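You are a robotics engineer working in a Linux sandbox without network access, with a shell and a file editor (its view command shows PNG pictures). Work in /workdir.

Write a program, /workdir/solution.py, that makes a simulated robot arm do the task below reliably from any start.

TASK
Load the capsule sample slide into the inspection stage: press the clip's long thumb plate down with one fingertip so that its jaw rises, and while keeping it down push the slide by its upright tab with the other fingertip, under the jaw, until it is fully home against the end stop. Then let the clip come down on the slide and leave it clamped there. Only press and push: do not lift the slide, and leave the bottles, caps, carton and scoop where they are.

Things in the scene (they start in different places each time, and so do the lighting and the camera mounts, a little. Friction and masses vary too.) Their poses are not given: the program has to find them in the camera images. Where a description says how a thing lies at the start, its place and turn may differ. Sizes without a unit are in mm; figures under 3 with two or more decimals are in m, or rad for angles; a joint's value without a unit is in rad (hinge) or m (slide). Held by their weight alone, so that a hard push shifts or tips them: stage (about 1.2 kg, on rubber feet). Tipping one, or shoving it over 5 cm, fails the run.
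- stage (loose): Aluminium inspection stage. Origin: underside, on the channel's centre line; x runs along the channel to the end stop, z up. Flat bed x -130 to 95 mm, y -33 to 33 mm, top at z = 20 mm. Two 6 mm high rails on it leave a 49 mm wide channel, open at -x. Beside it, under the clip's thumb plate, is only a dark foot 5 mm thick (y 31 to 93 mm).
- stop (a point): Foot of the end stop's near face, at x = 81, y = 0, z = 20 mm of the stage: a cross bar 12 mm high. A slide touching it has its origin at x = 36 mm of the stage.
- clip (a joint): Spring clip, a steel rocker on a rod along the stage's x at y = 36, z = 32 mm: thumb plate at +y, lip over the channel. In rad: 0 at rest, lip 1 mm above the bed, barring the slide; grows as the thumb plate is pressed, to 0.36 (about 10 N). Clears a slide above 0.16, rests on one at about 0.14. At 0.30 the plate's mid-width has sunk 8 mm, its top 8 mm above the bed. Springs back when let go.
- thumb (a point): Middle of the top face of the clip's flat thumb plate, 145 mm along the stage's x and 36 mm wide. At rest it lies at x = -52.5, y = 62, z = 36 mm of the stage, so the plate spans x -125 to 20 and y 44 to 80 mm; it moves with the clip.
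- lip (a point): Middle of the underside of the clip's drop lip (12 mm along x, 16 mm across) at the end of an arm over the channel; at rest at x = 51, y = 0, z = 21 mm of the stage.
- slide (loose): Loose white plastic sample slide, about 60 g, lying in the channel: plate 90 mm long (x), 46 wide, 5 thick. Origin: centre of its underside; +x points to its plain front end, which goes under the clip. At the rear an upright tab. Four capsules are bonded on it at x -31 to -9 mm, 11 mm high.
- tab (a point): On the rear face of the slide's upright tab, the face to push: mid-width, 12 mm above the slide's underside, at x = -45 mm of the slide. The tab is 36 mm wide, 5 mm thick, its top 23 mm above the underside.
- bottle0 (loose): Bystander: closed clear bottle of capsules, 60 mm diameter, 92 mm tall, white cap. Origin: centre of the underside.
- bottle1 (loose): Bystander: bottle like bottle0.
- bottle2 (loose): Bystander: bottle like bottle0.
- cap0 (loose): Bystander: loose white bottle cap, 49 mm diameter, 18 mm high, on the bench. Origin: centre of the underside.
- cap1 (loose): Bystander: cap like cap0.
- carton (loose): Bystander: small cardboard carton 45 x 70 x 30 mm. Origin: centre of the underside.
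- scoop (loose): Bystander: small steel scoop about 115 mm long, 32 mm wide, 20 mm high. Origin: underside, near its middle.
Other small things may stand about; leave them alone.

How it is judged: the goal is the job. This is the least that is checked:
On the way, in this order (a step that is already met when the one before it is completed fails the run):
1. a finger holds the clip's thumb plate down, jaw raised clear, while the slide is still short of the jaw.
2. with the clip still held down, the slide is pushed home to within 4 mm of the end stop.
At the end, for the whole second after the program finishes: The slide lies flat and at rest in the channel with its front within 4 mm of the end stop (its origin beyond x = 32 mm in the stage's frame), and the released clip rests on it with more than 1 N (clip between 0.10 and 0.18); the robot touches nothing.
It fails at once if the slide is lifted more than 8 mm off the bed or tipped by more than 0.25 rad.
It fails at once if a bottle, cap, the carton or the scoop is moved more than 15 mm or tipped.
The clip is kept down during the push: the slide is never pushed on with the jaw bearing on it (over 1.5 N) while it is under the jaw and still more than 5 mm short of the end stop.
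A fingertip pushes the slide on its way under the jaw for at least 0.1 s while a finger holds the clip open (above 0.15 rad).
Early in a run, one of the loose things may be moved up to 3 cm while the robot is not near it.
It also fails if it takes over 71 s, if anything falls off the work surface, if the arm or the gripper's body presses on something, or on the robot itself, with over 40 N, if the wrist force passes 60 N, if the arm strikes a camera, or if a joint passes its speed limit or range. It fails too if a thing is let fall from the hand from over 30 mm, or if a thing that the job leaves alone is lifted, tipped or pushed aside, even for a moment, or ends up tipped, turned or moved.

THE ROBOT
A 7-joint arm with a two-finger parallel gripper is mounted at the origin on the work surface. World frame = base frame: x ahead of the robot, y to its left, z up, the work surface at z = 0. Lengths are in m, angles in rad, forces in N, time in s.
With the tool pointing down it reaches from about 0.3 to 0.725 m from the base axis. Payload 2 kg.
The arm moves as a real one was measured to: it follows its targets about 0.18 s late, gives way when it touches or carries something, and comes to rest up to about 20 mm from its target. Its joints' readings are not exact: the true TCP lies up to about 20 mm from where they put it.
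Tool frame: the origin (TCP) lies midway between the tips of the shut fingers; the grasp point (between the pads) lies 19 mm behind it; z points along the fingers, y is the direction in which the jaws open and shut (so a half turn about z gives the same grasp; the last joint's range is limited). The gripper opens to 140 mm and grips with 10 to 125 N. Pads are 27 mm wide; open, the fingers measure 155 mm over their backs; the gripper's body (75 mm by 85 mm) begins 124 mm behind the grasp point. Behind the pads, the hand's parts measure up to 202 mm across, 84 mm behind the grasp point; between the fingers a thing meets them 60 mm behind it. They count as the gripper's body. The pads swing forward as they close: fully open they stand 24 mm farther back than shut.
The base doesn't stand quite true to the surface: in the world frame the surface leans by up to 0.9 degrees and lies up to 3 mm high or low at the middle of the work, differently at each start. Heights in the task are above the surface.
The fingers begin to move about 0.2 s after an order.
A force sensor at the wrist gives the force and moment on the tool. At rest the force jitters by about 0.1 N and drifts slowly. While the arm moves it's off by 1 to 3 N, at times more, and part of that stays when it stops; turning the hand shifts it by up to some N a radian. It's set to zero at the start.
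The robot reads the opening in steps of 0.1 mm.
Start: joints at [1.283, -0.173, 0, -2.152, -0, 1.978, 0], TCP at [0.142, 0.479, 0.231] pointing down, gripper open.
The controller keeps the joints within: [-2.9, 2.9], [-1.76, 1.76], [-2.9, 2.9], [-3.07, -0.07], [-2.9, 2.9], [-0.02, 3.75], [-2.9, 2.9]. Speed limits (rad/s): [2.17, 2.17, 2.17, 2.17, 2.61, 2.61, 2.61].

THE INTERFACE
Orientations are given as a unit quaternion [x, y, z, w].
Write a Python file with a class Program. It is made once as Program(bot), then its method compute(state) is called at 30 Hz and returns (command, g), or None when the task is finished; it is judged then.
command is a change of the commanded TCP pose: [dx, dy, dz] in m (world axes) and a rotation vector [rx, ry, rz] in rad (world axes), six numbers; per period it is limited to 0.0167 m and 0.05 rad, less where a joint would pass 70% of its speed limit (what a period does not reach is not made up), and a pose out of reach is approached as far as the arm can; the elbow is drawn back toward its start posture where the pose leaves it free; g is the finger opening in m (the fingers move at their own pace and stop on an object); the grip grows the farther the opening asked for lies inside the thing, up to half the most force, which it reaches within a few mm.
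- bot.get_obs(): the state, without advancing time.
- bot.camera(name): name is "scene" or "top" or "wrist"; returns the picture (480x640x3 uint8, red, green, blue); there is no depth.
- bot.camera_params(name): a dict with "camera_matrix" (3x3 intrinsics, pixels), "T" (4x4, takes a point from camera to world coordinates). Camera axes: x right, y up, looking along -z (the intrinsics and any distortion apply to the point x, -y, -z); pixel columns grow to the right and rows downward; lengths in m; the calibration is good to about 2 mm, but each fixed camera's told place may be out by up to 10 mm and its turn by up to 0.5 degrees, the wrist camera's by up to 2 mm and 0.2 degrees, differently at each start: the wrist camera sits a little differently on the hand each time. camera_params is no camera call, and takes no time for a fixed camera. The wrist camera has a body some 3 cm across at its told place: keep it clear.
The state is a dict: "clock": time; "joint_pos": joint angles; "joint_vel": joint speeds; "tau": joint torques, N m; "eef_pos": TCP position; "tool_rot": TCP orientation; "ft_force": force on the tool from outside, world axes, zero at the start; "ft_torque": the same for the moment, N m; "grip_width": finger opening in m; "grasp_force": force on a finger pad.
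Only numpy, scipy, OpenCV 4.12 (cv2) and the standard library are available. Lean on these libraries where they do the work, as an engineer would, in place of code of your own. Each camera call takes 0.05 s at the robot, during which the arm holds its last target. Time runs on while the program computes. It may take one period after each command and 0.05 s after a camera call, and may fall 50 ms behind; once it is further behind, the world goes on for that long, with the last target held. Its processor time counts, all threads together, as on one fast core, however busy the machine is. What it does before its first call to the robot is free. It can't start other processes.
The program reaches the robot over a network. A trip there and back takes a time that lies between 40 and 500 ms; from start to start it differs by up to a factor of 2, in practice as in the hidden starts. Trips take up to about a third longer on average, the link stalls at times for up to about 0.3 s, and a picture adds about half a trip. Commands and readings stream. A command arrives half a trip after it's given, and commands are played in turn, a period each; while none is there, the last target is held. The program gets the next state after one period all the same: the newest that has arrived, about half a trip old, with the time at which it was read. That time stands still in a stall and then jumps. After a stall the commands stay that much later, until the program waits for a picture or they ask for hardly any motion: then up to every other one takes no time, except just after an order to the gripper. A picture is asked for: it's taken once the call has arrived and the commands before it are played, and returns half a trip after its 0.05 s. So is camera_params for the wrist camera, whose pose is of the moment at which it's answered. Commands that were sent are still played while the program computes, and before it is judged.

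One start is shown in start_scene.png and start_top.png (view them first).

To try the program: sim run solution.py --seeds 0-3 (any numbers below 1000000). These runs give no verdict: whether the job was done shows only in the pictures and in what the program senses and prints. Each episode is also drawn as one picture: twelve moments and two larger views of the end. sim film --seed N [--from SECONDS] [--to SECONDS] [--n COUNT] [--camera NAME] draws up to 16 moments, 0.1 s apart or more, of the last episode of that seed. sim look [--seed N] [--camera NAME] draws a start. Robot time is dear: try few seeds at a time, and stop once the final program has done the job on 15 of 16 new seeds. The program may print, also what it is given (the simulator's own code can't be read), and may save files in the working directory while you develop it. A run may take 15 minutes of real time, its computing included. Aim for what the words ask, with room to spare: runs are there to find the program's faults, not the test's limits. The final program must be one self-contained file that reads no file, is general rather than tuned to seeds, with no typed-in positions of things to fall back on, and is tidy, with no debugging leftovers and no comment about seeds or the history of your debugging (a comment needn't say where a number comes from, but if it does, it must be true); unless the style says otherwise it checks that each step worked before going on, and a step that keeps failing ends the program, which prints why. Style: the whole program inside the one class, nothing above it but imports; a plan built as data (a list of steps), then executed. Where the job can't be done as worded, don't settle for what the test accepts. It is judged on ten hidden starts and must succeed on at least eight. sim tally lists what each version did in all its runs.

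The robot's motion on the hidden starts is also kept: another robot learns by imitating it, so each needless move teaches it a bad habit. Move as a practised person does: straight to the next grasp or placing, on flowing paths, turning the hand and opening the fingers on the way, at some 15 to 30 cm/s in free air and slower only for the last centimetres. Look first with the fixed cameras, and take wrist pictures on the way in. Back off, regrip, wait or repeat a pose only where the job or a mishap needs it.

View /workdir/start_scene.png

View /workdir/start_top.png

```bash
cd /workdir; ls -la; sim --help; sim run --help; sim look --help; sim film --help; nproc; python3 -V
```

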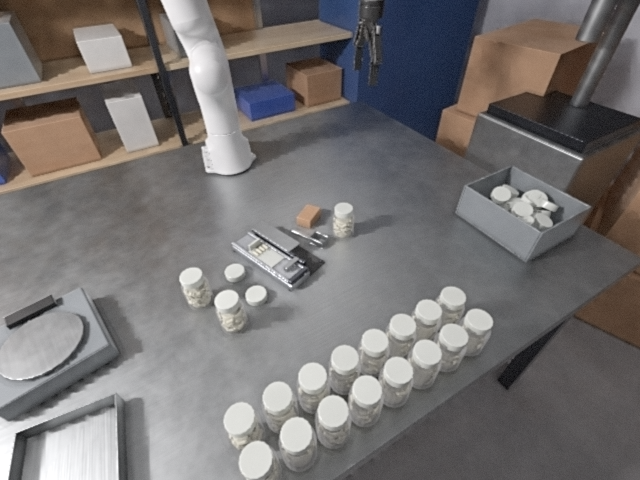

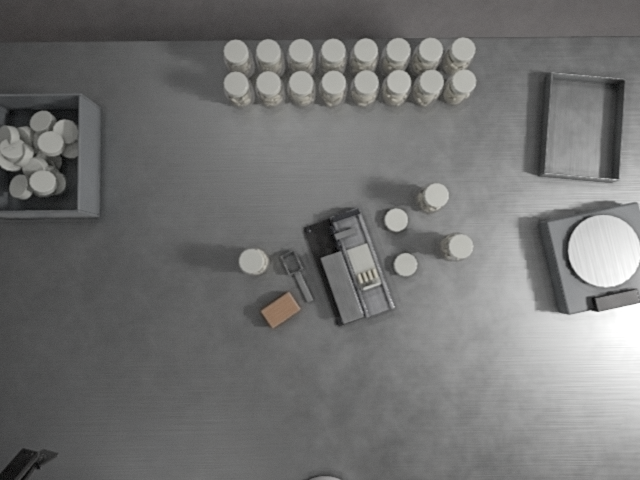

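```text
total 792
drwxr-xr-x  3 agent agent   4096 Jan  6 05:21 .
drwxr-xr-x 23 root  root    4096 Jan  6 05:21 ..
drwxr-xr-x  2 agent agent   4096 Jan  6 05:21 pics
-rw-r--r--  1 agent agent 431747 Jan  1  1970 start_scene.png
-rw-r--r--  1 agent agent 360641 Jan  1  1970 start_top.png
usage: sim [-h] {run,look,film,tally} ...

positional arguments:
  {run,look,film,tally}

options:
  -h, --help            show this help message and exit
usage: sim run [-h] [--seeds SEEDS] [--film] program

positional arguments:
  program

options:
  -h, --help     show this help message and exit
  --seeds SEEDS
  --film
usage: sim look [-h] [--seed SEED] [--camera CAMERA]

options:
  -h, --help       show this help message and exit
  --seed SEED
  --camera CAMERA
usage: sim film [-h] [--seed SEED] [--from START] [--to STOP] [--n N]
                [--camera CAMERA]

options:
  -h, --help       show this help message and exit
  --seed SEED
  --from START
  --to STOP
  --n N
  --camera CAMERA
4
Python 3.13.15
```

```bash
cd /workdir; for s in 0 1 2 3 4 5; do sim look --seed $s --camera top; done; sim look --seed 0 --camera wrist; sim look --seed 0; ls pics; python3 -c "import matplotlib" ; pip list 2>/dev/null
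```

```text
picture: /workdir/pics/look_1.png
picture: /workdir/pics/look_2.png
picture: /workdir/pics/look_3.png
picture: /workdir/pics/look_4.png
picture: /workdir/pics/look_5.png
picture: /workdir/pics/look_6.png
picture: /workdir/pics/look_7.png
picture: /workdir/pics/look_8.png
look_1.png
look_2.png
look_3.png
look_4.png
look_5.png
look_6.png
look_7.png
look_8.png
Traceback (most recent call last):
  File "<string>", line 1, in <module>
    import matplotlib
ModuleNotFoundError: No module named 'matplotlib'
```

```bash
cd /workdir; python3 -c "
import cv2,numpy as np
im=[cv2.imread(f'pics/look_{i}.png') for i in range(1,9)]
print([i.shape for i in im])
cv2.imwrite('m.png',np.vstack([np.hstack(im[0:3]),np.hstack(im[3:6])]))
"
```

View /workdir/m.png

View /workdir/pics/look_7.png

```text
[(480, 640, 3), (480, 640, 3), (480, 640, 3), (480, 640, 3), (480, 640, 3), (480, 640, 3), (480, 640, 3), (480, 640, 3)]
```

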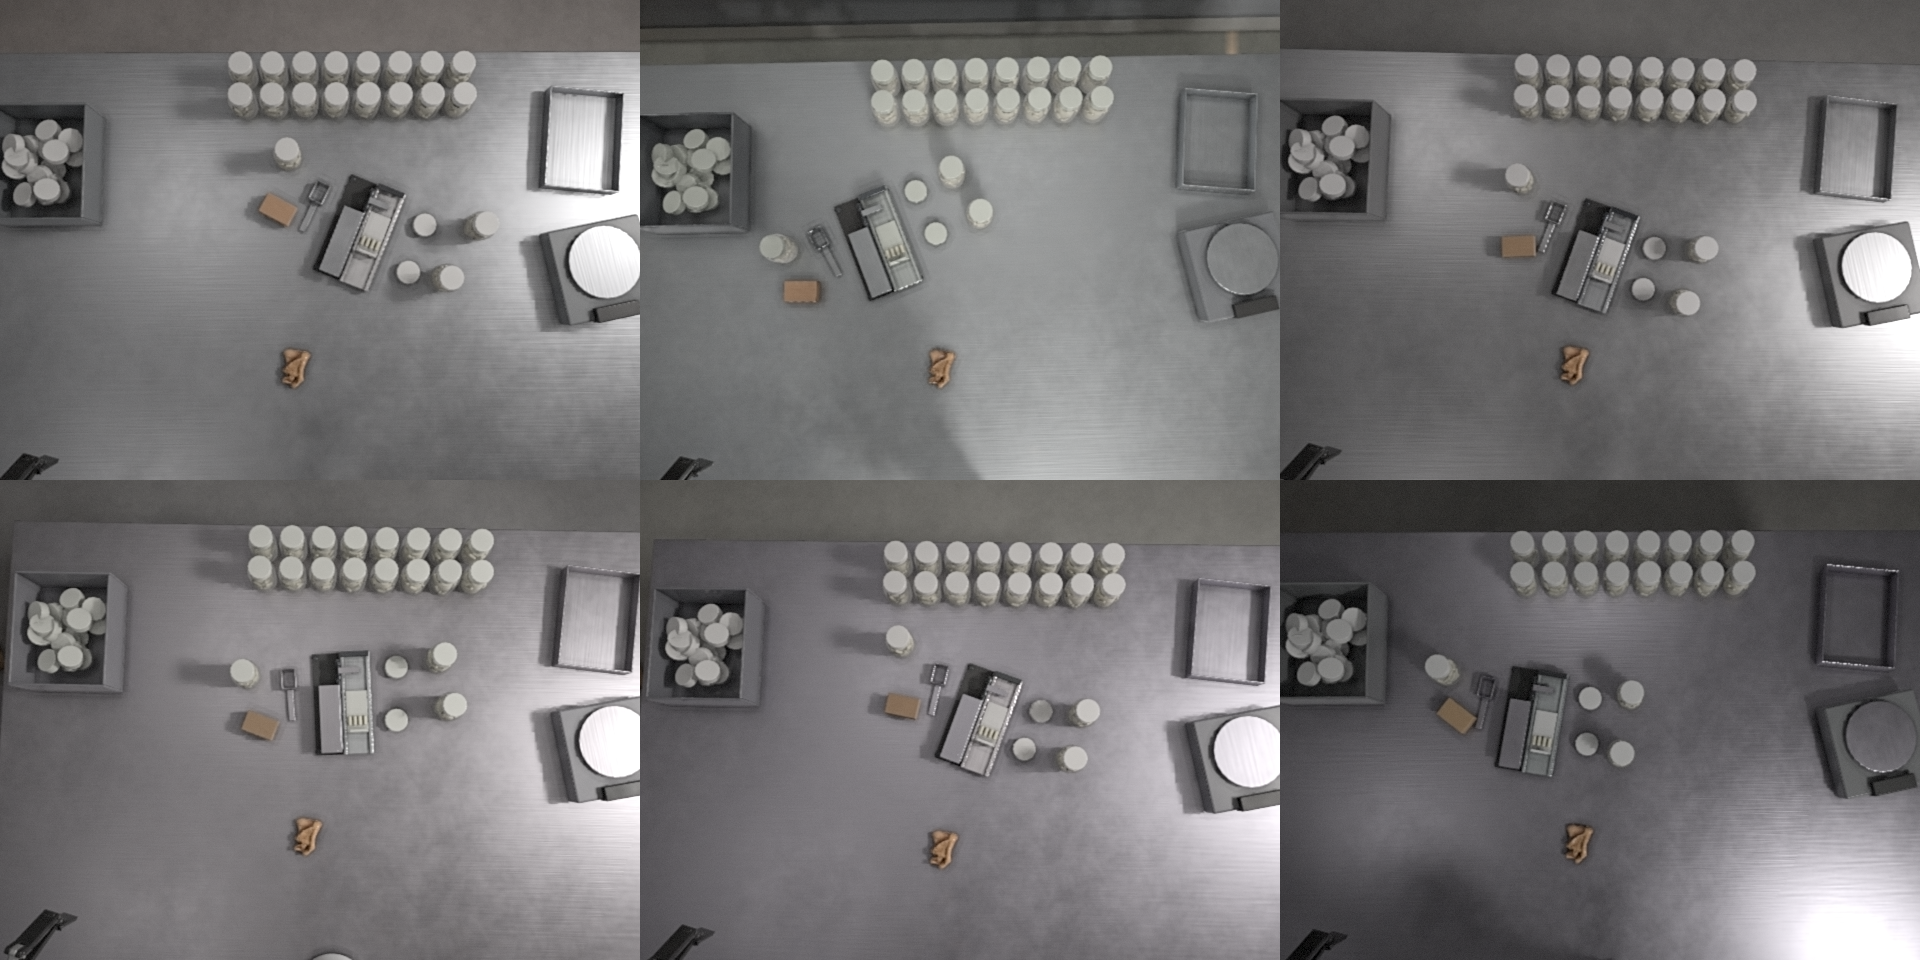

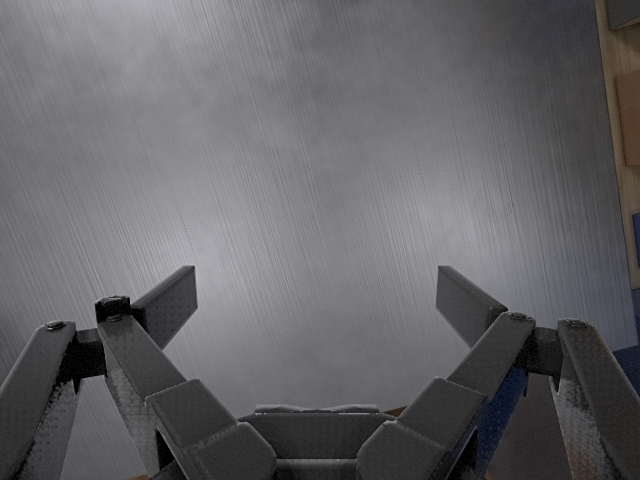

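```bash
cd /workdir; mkdir -p d; cat > probe0.py <<'E'
import numpy as np, cv2, pickle, time
from scipy.spatial.transform import Rotation as R
class Program:
    def __init__(s,bot): s.bot=bot
    def compute(s,st):
        np.set_printoptions(precision=4,suppress=True)
        print(st); print(R.from_quat(st['tool_rot']).as_matrix())
        D={'st':st}
        for n in ('top','scene','wrist'):
            p=s.bot.camera_params(n); print(n,p); D[n]=(s.bot.camera(n),p); print(s.bot.get_obs()['clock'])
        T=np.eye(4);T[:3,:3]=R.from_quat(st['tool_rot']).as_matrix();T[:3,3]=st['eef_pos']
        print(np.linalg.inv(T)@D['wrist'][1]['T'])
        pickle.dump(D,open('d/p0.pkl','wb'))
        return None
E
sim run probe0.py --seeds 0; ls d
```

```text
seed 0: ran (2.63 s)
  peaks (forces smoothed over 0.04 s; joint_speed as a share of its limit): {'wrist_N': 0.03, 'joint_speed': 0.0}
  printed:
    {'clock': 0.0, 'joint_pos': array([ 1.283 , -0.1684,  0.    , -2.1512, -0.    ,  1.9785,  0.    ]), 'joint_vel': array([-0.0035, -0.0007, -0.0032, -0.0002,  0.0017,  0.0054,  0.0005]), 'tau': array([ -0.0671, -26.5846,  -0.2774,  24.1572,   0.6479,   2.5999,
            -0.0284]), 'eef_pos': array([0.1419, 0.4792, 0.229 ]), 'tool_rot': array([ 0.8012,  0.5984, -0.0017,  0.0013]), 'ft_force': array([0., 0., 0.]), 'ft_torque': array([-0.0014, -0.0009, -0.0021]), 'grasp_force': 0.0, 'grip_width': 0.139932}
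    [[ 0.2838  0.9589 -0.0012]
     [ 0.9589 -0.2838 -0.0041]
     [-0.0042  0.     -1.    ]]
    top {'camera_matrix': array([[551.4931,   0.    , 319.9835],
           [  0.    , 551.4931, 237.7452],
           [  0.    ,   0.    ,   1.    ]]), 'T': array([[-0.0102,  0.996 , -0.0888,  0.4914],
           [-0.9999, -0.0107, -0.0056,  0.002 ],
           [-0.0066,  0.0888,  0.996 ,  1.1945],
           [ 0.    ,  0.    ,  0.    ,  1.    ]])}
    0.2667
    scene {'camera_matrix': array([[344.1745,   0.    , 317.1538],
           [  0.    , 344.1745, 244.2928],
           [  0.    ,   0.    ,   1.    ]]), 'T': array([[ 0.4834, -0.6292,  0.6086,  1.1108],
           [ 0.8753,  0.338 , -0.3458, -0.2807],
           [ 0.0118,  0.6999,  0.7142,  0.6809],
           [ 0.    ,  0.    ,  0.    ,  1.    ]])}
    0.6583
    wrist {'camera_matrix': array([[356.8701,   0.    , 316.6174],
           [  0.    , 356.8701, 240.6812],
           [  0.    ,   0.    ,   1.    ]]), 'T': array([[-0.9591, -0.2773, -0.0559,  0.1224],
           [ 0.2829, -0.9397, -0.1922,  0.4162],
           [ 0.0007, -0.2002,  0.9798,  0.4531],
           [ 0.    ,  0.    ,  0.    ,  1.    ]])}
    1.225
    [[-0.001  -0.9789 -0.2043 -0.0669]
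     [-1.      0.0008  0.0009 -0.0008]
     [-0.0007  0.2043 -0.9789 -0.2239]
     [ 0.      0.      0.      1.    ]]
1 run
p0.pkl
```

```bash
cd /workdir; cat > probe1.py <<'E'
import numpy as np, cv2, pickle, time
from scipy.spatial.transform import Rotation as R
class Program:
    def __init__(s,bot): s.bot=bot; s.gen=None; s.log=[]; s.pics=[]; s.g=0.14
    def compute(s,st):
        s.st=st
        if s.gen is None:
            s.p=st['eef_pos'].copy(); s.r=R.from_quat(st['tool_rot']); s.gen=s.run()
        c=next(s.gen,None)
        s.log.append((st,s.p.copy(),s.r.as_quat(),s.g))
        if c is None:
            pickle.dump((s.log,s.pics),open('d/p1.pkl','wb')); return None
        return c,s.g
    def move(s,p,r,T):
        p0,r0=s.p.copy(),s.r; rv=(r*r0.inv()).as_rotvec(); n=int(T*30)
        for i in range(1,n+1):
            u=i/n; u=u**3*(10-15*u+6*u*u)
            pn=p0+(p-p0)*u; rn=R.from_rotvec(rv*u)*r0
            c=np.r_[pn-s.p,(rn*s.r.inv()).as_rotvec()]; s.p,s.r=pn,rn
            yield c
    def wait(s,T):
        for i in range(int(T*30)): yield np.zeros(6)
    def pic(s,n='wrist'):
        im=s.bot.camera(n); p=s.bot.camera_params(n); s.pics.append((n,im,p,s.bot.get_obs()))
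    def run(s):
        s.pic('top'); s.pic('scene')
        p=s.pics[0][2]; K,T=p['camera_matrix'],p['T']
        def bp(u,v,z):
            d=T[:3,:3]@np.array([(u-K[0,2])/K[0,0],-(v-K[1,2])/K[1,1],-1]); return T[:3,3]+d*(z-T[2,3])/d[2]
        a,b=bp(367,292,.02),bp(405,191,.02); print(a,b,np.linalg.norm(a-b))
        yaw=np.arctan2(*(b-a)[1::-1]); Rs=R.from_euler('z',yaw)
        o=(a+b)/2-Rs.apply([-.0175,-.033,.02]); print(o,yaw)
        r=Rs*R.from_euler('x',np.pi)
        W=lambda *v:o+Rs.apply(v)
        yield from s.move(W(-.09,.031,.17),r,3.0)
        yield from s.wait(1.5); s.pic()
        yield from s.move(W(.06,.031,.08),r,1.5)
        yield from s.wait(1); s.pic(); s.pic('top')
        yield from s.move(W(-.09,.031,.10),r,1.5)
        yield from s.wait(1); s.pic()
        s.g=.06
        yield from s.move(W(-.09,.031,.07),r,1)
        yield from s.wait(1); s.pic()
        for d in ([0,0,.002],[0,0,.004],[0,.002,.004],[0,.004,.004]):
            yield from s.move(W(*(np.array([-.09,.031,.07])+d)),r,.2)
            yield from s.wait(.7)
        yield from s.move(W(-.02,.035,.074),r,2.5)
        yield from s.wait(1); s.pic(); s.pic('scene')
E
sim run probe1.py --seeds 0; python3 -c "
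import pickle,numpy as np,cv2
from scipy.spatial.transform import Rotation as R
np.set_printoptions(precision=1,suppress=True,linewidth=200)
log,pics=pickle.load(open('d/p1.pkl','rb'))
for st,p,q,g in log[::5]:
  print('%.2f'%st['clock'],p*1e3,(st['eef_pos']-p)*1e3,np.degrees((R.from_quat(st['tool_rot'])*R.from_quat(q).inv()).as_rotvec()),st['ft_force'],round(st['grip_width']*1e3,1))
w=[p[1][...,::-1] for p in pics if p[0]=='wrist']+[pics[-1][1][...,::-1]]
cv2.imwrite('m.png',np.vstack([np.hstack(w[0:3]),np.hstack(w[3:6])]))
"
```

View /workdir/m.png

```text
seed 0: ran (24.47 s)
  peaks (forces smoothed over 0.04 s; joint_speed as a share of its limit): {'wrist_N': 0.9, 'joint_speed': 0.33}
  printed:
    [ 0.4797361 -0.089816   0.02     ] [ 0.69521726 -0.1753929   0.02      ] 0.2318523992790902
    [ 6.15921317e-01 -1.08393866e-01  1.73472348e-17] -0.3780412698492108
seed 0 drawn, picture: /workdir/pics/film_2_0.png
1 run
0.00 [141.9 479.2 229. ] [-0.  0.  0.] [-0.  0.  0.] [0. 0. 0.] 139.9
0.81 [142.9 477.8 228.8] [-1.1  1.4  0.2] [-0.   0.   0.3] [ 0.  -0.1  0. ] 139.9
0.98 [147.9 471.3 228.1] [-6.1  7.9  0.9] [-0.   0.   1.4] [ 0.  -0.1 -0. ] 139.9
1.16 [158.8 457.  226.5] [-17.   22.2   2.5] [-0.  0.  4.] [-0.  -0.2 -0.1] 139.9
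1.31 [176.7 433.6 223.9] [-34.5  45.3   5. ] [-0.   0.   8.2] [-0.9  0.3  0.3] 139.9
1.48 [201.6 401.1 220.2] [-53.4  73.    5.8] [-0.3  0.3 13.1] [-0.5  1.   0.3] 139.9
1.64 [232.9 360.1 215.6] [-71.9 100.7   6.5] [-0.7  0.7 17.9] [-0.   1.   1.3] 139.9
1.81 [269.4 312.4 210.3] [-88.  124.    9.2] [-0.9  1.2 21.9] [-1.   1.4 -0.9] 139.9
1.98 [309.5 260.  204.4] [-98.3 138.8  12.6] [-1.1  1.4 24.9] [-0.5  0.3  0.1] 139.9
2.15 [351.2 205.5 198.3] [-105.6  148.    15.4] [-1.1  1.6 27. ] [-1.2  1.5 -0.6] 139.9
2.30 [392.4 151.5 192.2] [-112.4  155.7   17.2] [-0.9  1.6 28.9] [-0.1  1.8  1.1] 139.9
2.49 [431.3 100.7 186.5] [-105.6  143.    16.5] [-0.4  1.5 27.2] [-1.3  0.2 -0.8] 139.9
2.64 [465.9  55.4 181.4] [-105.2  138.    16.8] [ 0.   1.1 26.6] [ 0.5 -0.2 -0.6] 139.9
2.83 [494.7  17.7 177.2] [-96.8 117.1  14.7] [ 0.9  0.4 22.9] [-0.1  0.3  0. ] 139.9
2.98 [516.9 -11.2 173.9] [-88.4  98.5  12.7] [ 1.  -0.  19.8] [ 0.2 -2.1  0.4] 139.9
3.15 [531.9 -30.9 171.7] [-71.9  73.2  10.8] [ 0.4 -0.3 15.6] [ 0.8 -0.6 -0.4] 139.9
3.33 [540.3 -41.9 170.5] [-52.4  48.1   7.5] [ 0.2 -0.1 10.9] [ 1.8 -2.2 -0.5] 139.9
3.49 [543.4 -45.9 170. ] [-34.8  26.6   3.7] [0.  0.1 6.8] [ 0.7 -0.1 -0.8] 139.9
3.65 [543.7 -46.4 170. ] [-20.8   9.8   0.3] [-0.2  0.2  3.8] [ 0.1 -0.9 -0.8] 139.9
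3.82 [543.7 -46.4 170. ] [-11.7  -0.7  -1.9] [-0.4  0.3  2. ] [ 1.3 -1.1 -0.2] 139.9
3.98 [543.7 -46.4 170. ] [-7.7 -3.4 -2.6] [-0.5  0.2  1.4] [ 0.  -0.5  0.1] 139.9
4.16 [543.7 -46.4 170. ] [-6.7 -2.7 -2.4] [-0.5  0.2  1.3] [ 0.3 -0.6 -0.1] 139.9
4.33 [543.7 -46.4 170. ] [-6.5 -2.4 -2.2] [-0.6  0.2  1.3] [ 0.2 -0.3 -0.3] 139.9
4.48 [543.7 -46.4 170. ] [-6.5 -2.6 -2.2] [-0.6  0.2  1.2] [ 0.2 -0.3 -0.2] 139.9
4.62 [543.7 -46.4 170. ] [-6.5 -2.7 -2.2] [-0.6  0.2  1.2] [ 0.2 -0.4 -0.1] 139.9
4.82 [543.7 -46.4 170. ] [-6.5 -2.7 -2.2] [-0.6  0.2  1.2] [ 0.2 -0.4 -0.2] 139.9
4.99 [543.7 -46.4 170. ] [-6.5 -2.7 -2.2] [-0.6  0.2  1.2] [ 0.3 -0.5 -0.1] 139.9
5.16 [543.7 -46.4 170. ] [-6.5 -2.7 -2.2] [-0.6  0.2  1.2] [ 0.1 -0.4 -0.2] 139.9
5.94 [546.4 -47.4 168.3] [-9.2 -1.9 -0.4] [-0.6  0.2  1.2] [ 0.2 -0.5 -0.2] 139.9
6.11 [557.3 -51.8 161.2] [-20.1   2.5   6.6] [-0.6  0.2  1.2] [ 0.2 -0.5 -0.1] 139.9
6.26 [577.7 -59.9 148.1] [-40.4  10.6  19.8] [-0.6  0.2  1.2] [-0.  -0.5 -0.1] 139.9
6.44 [604.7 -70.6 130.6] [-64.9  19.9  35.8] [-0.5  0.2  1. ] [-0.5 -0.2 -0.1] 139.9
6.60 [633.4 -82.  112.1] [-83.7  27.   48.8] [-0.6  0.2  0.3] [-0.8 -0.8  0.2] 139.9
6.76 [658.3 -91.9  96. ] [-89.8  29.3  53.1] [-0.7  0.1 -0.4] [-0.6 -0.6  0.6] 139.9
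6.92 [675.1 -98.5  85.2] [-80.5  25.1  46.1] [-0.7  0.2 -0.6] [-1.  -0.1  1.1] 139.9
7.11 [ 682.3 -101.4   80.6] [-58.   15.1  29.1] [-0.9  0.4 -0.7] [0.1 0.  0.4] 139.9
7.26 [ 683.1 -101.7   80. ] [-36.4   6.5  13.9] [-1.1  0.4 -0.7] [ 0.5  0.  -0.8] 139.9
7.43 [ 683.1 -101.7   80. ] [-16.7  -0.8   0.7] [-1.2  0.1 -0.7] [ 0.7 -0.3 -0.6] 139.9
7.61 [ 683.1 -101.7   80. ] [-6.4 -3.4 -4.9] [-1.2 -0.2 -0.8] [ 0.6 -0.5 -0.8] 139.9
7.77 [ 683.1 -101.7   80. ] [-3.  -2.7 -4.6] [-1.1 -0.4 -0.7] [ 0.2 -0.2 -0.1] 139.9
7.92 [ 683.1 -101.7   80. ] [-1.4 -1.7 -3.5] [-0.9 -0.6 -0.7] [ 0.4 -0.1  0.3] 139.9
8.11 [ 683.1 -101.7   80. ] [-1.1 -0.7 -3.5] [-0.6 -0.6 -0.7] [ 0.4 -0.5 -0. ] 139.9
8.28 [ 683.1 -101.7   80. ] [-1.   0.1 -3.7] [-0.4 -0.6 -0.7] [ 0.3 -0.5 -0. ] 139.9
9.38 [ 680.4 -100.7   80.4] [ 2.1  0.6 -4.3] [-0.  -0.7 -0.7] [ 0.2 -0.6 -0.1] 139.9
9.56 [669.5 -96.3  82. ] [13.  -3.7 -5.9] [-0.  -0.7 -0.7] [ 0.2 -0.6  0. ] 139.9
9.72 [649.1 -88.2  84.9] [ 33.4 -11.7  -8.9] [-0.  -0.7 -0.6] [ 0.  -0.8 -0.2] 139.9
9.90 [622.1 -77.5  88.8] [ 60.4 -21.9 -12.8] [-0.  -0.7 -0.5] [-0.  -0.8  0. ] 139.9
10.07 [593.4 -66.1  92.9] [ 83.9 -30.3 -18.3] [ 0.  -0.3 -0.2] [ 1.3 -0.2 -0.8] 139.9
10.22 [568.5 -56.2  96.4] [ 92.6 -33.7 -21.5] [0.3 0.5 0.2] [-0.  -0.4 -0.5] 139.9
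10.39 [551.8 -49.6  98.8] [ 84.1 -30.2 -18.7] [0.5 0.8 0.5] [ 0.7 -0.3 -0.6] 139.9
10.56 [544.6 -46.7  99.9] [ 62.5 -21.5 -13.5] [0.7 1.  0.6] [ 0.9 -0.7  0.1] 139.9
10.73 [543.7 -46.4 100. ] [ 34.6 -10.2  -8.1] [0.7 1.1 0.6] [ 0.4 -1.   0.2] 139.9
10.88 [543.7 -46.4 100. ] [16.8 -3.8 -5.1] [0.7 1.1 0.7] [-0.7 -0.7 -0.1] 139.9
11.07 [543.7 -46.4 100. ] [ 4.  -0.4 -3.1] [0.7 1.  0.7] [ 0.1 -0.4 -0.3] 139.9
11.20 [543.7 -46.4 100. ] [ 1.4 -0.1 -3. ] [0.7 1.  0.7] [-0.3 -0.3 -0.4] 139.9
11.39 [543.7 -46.4 100. ] [ 0.9 -0.1 -3.6] [0.7 1.  0.7] [-0.  -0.6 -0.3] 139.9
11.57 [543.7 -46.4 100. ] [ 0.9  0.1 -3.7] [0.7 1.  0.7] [ 0.  -0.5 -0.3] 139.9
11.73 [543.7 -46.4 100. ] [ 1.   0.4 -3.7] [0.7 1.  0.7] [ 0.3 -0.6 -0.3] 139.9
12.53 [543.7 -46.4  98.3] [ 1.   0.9 -1.9] [0.7 1.  0.7] [ 0.3 -0.5 -0.4] 139.9
12.69 [543.7 -46.4  92.2] [1.  0.9 4.2] [0.7 1.  0.7] [ 0.3 -0.5 -0.3] 139.9
12.85 [543.7 -46.4  83.1] [ 1.1  1.  13.1] [0.7 1.  0.7] [ 0.3 -0.6 -0.5] 126.0
13.03 [543.7 -46.4  74.9] [ 0.8  1.2 19.7] [0.7 0.9 0.7] [ 0.7 -1.1 -0.1] 82.2
13.17 [543.7 -46.4  70.6] [-0.5  1.4 20.4] [0.7 0.7 0.7] [ 0.1 -0.5  0.5] 60.0
13.35 [543.7 -46.4  70. ] [-2.2  1.6 13.4] [0.6 0.6 0.7] [ 0.4 -0.6  0.3] 60.0
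13.53 [543.7 -46.4  70. ] [-3.   1.7  4.8] [0.6 0.7 0.7] [-0.1  0.3 -0.6] 60.0
13.70 [543.7 -46.4  70. ] [-3.   1.8  0.7] [0.6 0.7 0.8] [ 0.3 -0.7 -0.4] 60.0
13.87 [543.7 -46.4  70. ] [-2.9  1.9  0.2] [0.6 0.7 0.8] [ 0.3 -0.6 -0.1] 60.0
14.03 [543.7 -46.4  70. ] [-2.9  2.1  0.3] [0.6 0.7 0.8] [ 0.3 -0.4 -0. ] 60.0
14.20 [543.7 -46.4  70. ] [-2.9  2.1  0.3] [0.6 0.7 0.8] [ 0.4 -0.5 -0.1] 60.0
14.34 [543.7 -46.4  70.1] [-2.9  2.1  0.2] [0.6 0.7 0.8] [ 0.2 -0.5 -0.1] 60.0
15.12 [543.7 -46.4  72. ] [-2.9  2.1 -1.7] [0.6 0.7 0.8] [ 0.3 -0.6 -0.1] 60.0
15.27 [543.7 -46.4  72. ] [-2.9  2.1 -1.7] [0.6 0.7 0.8] [ 0.3 -0.6 -0.1] 60.0
15.44 [543.7 -46.4  72. ] [-2.9  2.1 -1.7] [0.6 0.7 0.8] [ 0.2 -0.6 -0.1] 60.0
15.59 [543.7 -46.4  72. ] [-2.9  2.1 -1.7] [0.6 0.7 0.8] [ 0.1 -0.6 -0. ] 60.0
15.78 [543.7 -46.4  72. ] [-2.9  2.1 -1.8] [0.6 0.7 0.8] [ 0.4 -0.6 -0.1] 60.0
15.95 [543.7 -46.4  73.6] [-2.9  2.1 -3.3] [0.6 0.7 0.8] [ 0.3 -0.5 -0.1] 60.0
16.10 [543.7 -46.4  74. ] [-2.9  2.1 -3.8] [0.6 0.7 0.8] [ 0.4 -0.5 -0. ] 60.0
16.25 [543.7 -46.4  74. ] [-2.9  2.1 -3.8] [0.6 0.7 0.8] [ 0.3 -0.6 -0.1] 60.0
16.40 [543.7 -46.4  74. ] [-2.9  2.2 -3.8] [0.6 0.7 0.8] [ 0.1 -0.6 -0.1] 60.0
16.60 [543.7 -46.4  74. ] [-2.9  2.2 -3.8] [0.6 0.7 0.8] [ 0.3 -0.6 -0. ] 60.0
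16.77 [543.9 -46.   74. ] [-3.   1.8 -3.8] [0.6 0.7 0.8] [ 0.3 -0.5 -0.1] 60.0
16.95 [544.5 -44.5  74. ] [-3.6  0.3 -3.8] [0.6 0.7 0.8] [ 0.3 -0.6 -0.1] 60.0
17.12 [544.5 -44.5  74. ] [-3.6  0.3 -3.8] [0.6 0.7 0.8] [ 0.3 -0.6 -0. ] 60.0
17.25 [544.5 -44.5  74. ] [-3.6  1.  -3.8] [0.6 0.7 0.7] [ 0.  -0.7 -0.1] 60.0
17.43 [544.5 -44.5  74. ] [-3.5  2.2 -3.8] [0.6 0.7 0.8] [ 0.2 -0.8 -0.4] 60.0
17.61 [544.5 -44.5  74. ] [-3.5  2.3 -3.8] [0.6 0.7 0.8] [ 0.1 -0.8 -0.3] 60.0
17.77 [545.2 -42.7  74. ] [-4.2  0.5 -3.8] [0.6 0.7 0.8] [ 0.2 -0.9 -0.3] 60.0
17.95 [545.2 -42.6  74. ] [-4.2  0.4 -3.8] [0.6 0.7 0.8] [ 0.1 -0.9 -0.3] 60.0
18.12 [545.2 -42.6  74. ] [-4.2  0.6 -3.8] [0.6 0.7 0.7] [ 0.2 -0.9 -0.3] 60.0
18.27 [545.2 -42.6  74. ] [-4.1  1.8 -3.8] [0.6 0.7 0.7] [ 0.1 -0.8 -0.4] 60.0
18.44 [545.2 -42.6  74. ] [-4.1  2.1 -3.8] [0.6 0.7 0.8] [ 0.2 -1.  -0.3] 60.0
18.60 [545.2 -42.7  74. ] [-4.1  2.1 -3.8] [0.6 0.7 0.8] [ 0.1 -1.  -0.2] 60.0
18.78 [545.9 -42.9  74. ] [-4.7  2.4 -3.8] [0.6 0.7 0.8] [ 0.2 -0.9 -0.2] 60.0
18.95 [547.8 -43.7  74. ] [-6.6  3.1 -3.8] [0.6 0.7 0.8] [ 0.2 -1.  -0.3] 60.0
19.12 [551.3 -45.1  74. ] [-10.1   4.5  -3.8] [0.6 0.7 0.8] [ 0.3 -1.  -0.2] 60.0
19.26 [556.4 -47.1  74. ] [-15.3   6.5  -3.8] [0.6 0.7 0.8] [ 0.2 -0.9 -0.3] 60.0
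19.45 [562.9 -49.7  74. ] [-21.1   8.7  -3.2] [0.6 0.7 0.7] [-0.1 -0.5 -0.3] 60.0
19.61 [570.5 -52.7  74. ] [-25.7  10.4  -1.2] [0.6 0.4 0.6] [ 0.4  0.1 -0.4] 60.0
19.77 [578.5 -55.9  74. ] [-28.2  11.5   0.5] [0.5 0.  0.5] [ 0.1 -0.4  0.1] 60.0
19.94 [586.5 -59.1  74. ] [-28.6  12.1   0.5] [ 0.5 -0.3  0.3] [-0.2 -0.7 -0.1] 60.0
20.10 [593.9 -62.   74. ] [-27.3  12.2  -0.1] [ 0.4 -0.6  0.2] [ 0.5 -1.1 -0.2] 60.0
20.27 [600.2 -64.5  74. ] [-23.2  11.4  -0.9] [ 0.3 -0.9 -0.1] [ 0.5 -1.1 -0.3] 60.0
20.44 [605.  -66.4  74. ] [-18.3  10.1  -1.4] [ 0.3 -1.3 -0.2] [ 0.4 -0.1  0.2] 60.0
20.61 [608.2 -67.7  74. ] [-13.9   8.6  -1.8] [ 0.2 -1.3 -0.4] [ 0.8 -0.3 -0.4] 60.0
20.77 [609.8 -68.3  74. ] [-9.2  6.9 -2. ] [ 0.2 -1.3 -0.5] [-0.2 -0.7  0.1] 60.0
20.93 [610.2 -68.5  74. ] [-5.1  5.4 -2.1] [ 0.2 -1.3 -0.6] [-0.1 -0.7 -0.5] 60.0
21.11 [610.3 -68.5  74. ] [-1.7  4.2 -2.4] [ 0.2 -1.3 -0.7] [ 0.7 -0.5  0.2] 60.0
21.27 [610.3 -68.5  74. ] [-0.1  3.6 -2.6] [ 0.2 -1.3 -0.7] [ 0.4 -0.4  0.2] 60.0
21.45 [610.3 -68.5  74. ] [ 0.5  3.4 -2.7] [ 0.2 -1.3 -0.7] [ 0.2 -0.3  0.2] 60.0
21.58 [610.3 -68.5  74. ] [ 0.5  3.4 -2.6] [ 0.1 -1.3 -0.7] [ 0.1 -0.2 -0. ] 60.0
21.77 [610.3 -68.5  74. ] [ 0.5  3.3 -2.6] [ 0.1 -1.3 -0.7] [ 0.2 -0.2 -0.1] 60.0
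21.94 [610.3 -68.5  74. ] [ 0.5  3.2 -2.6] [ 0.1 -1.3 -0.7] [ 0.2 -0.1  0.1] 60.0
```

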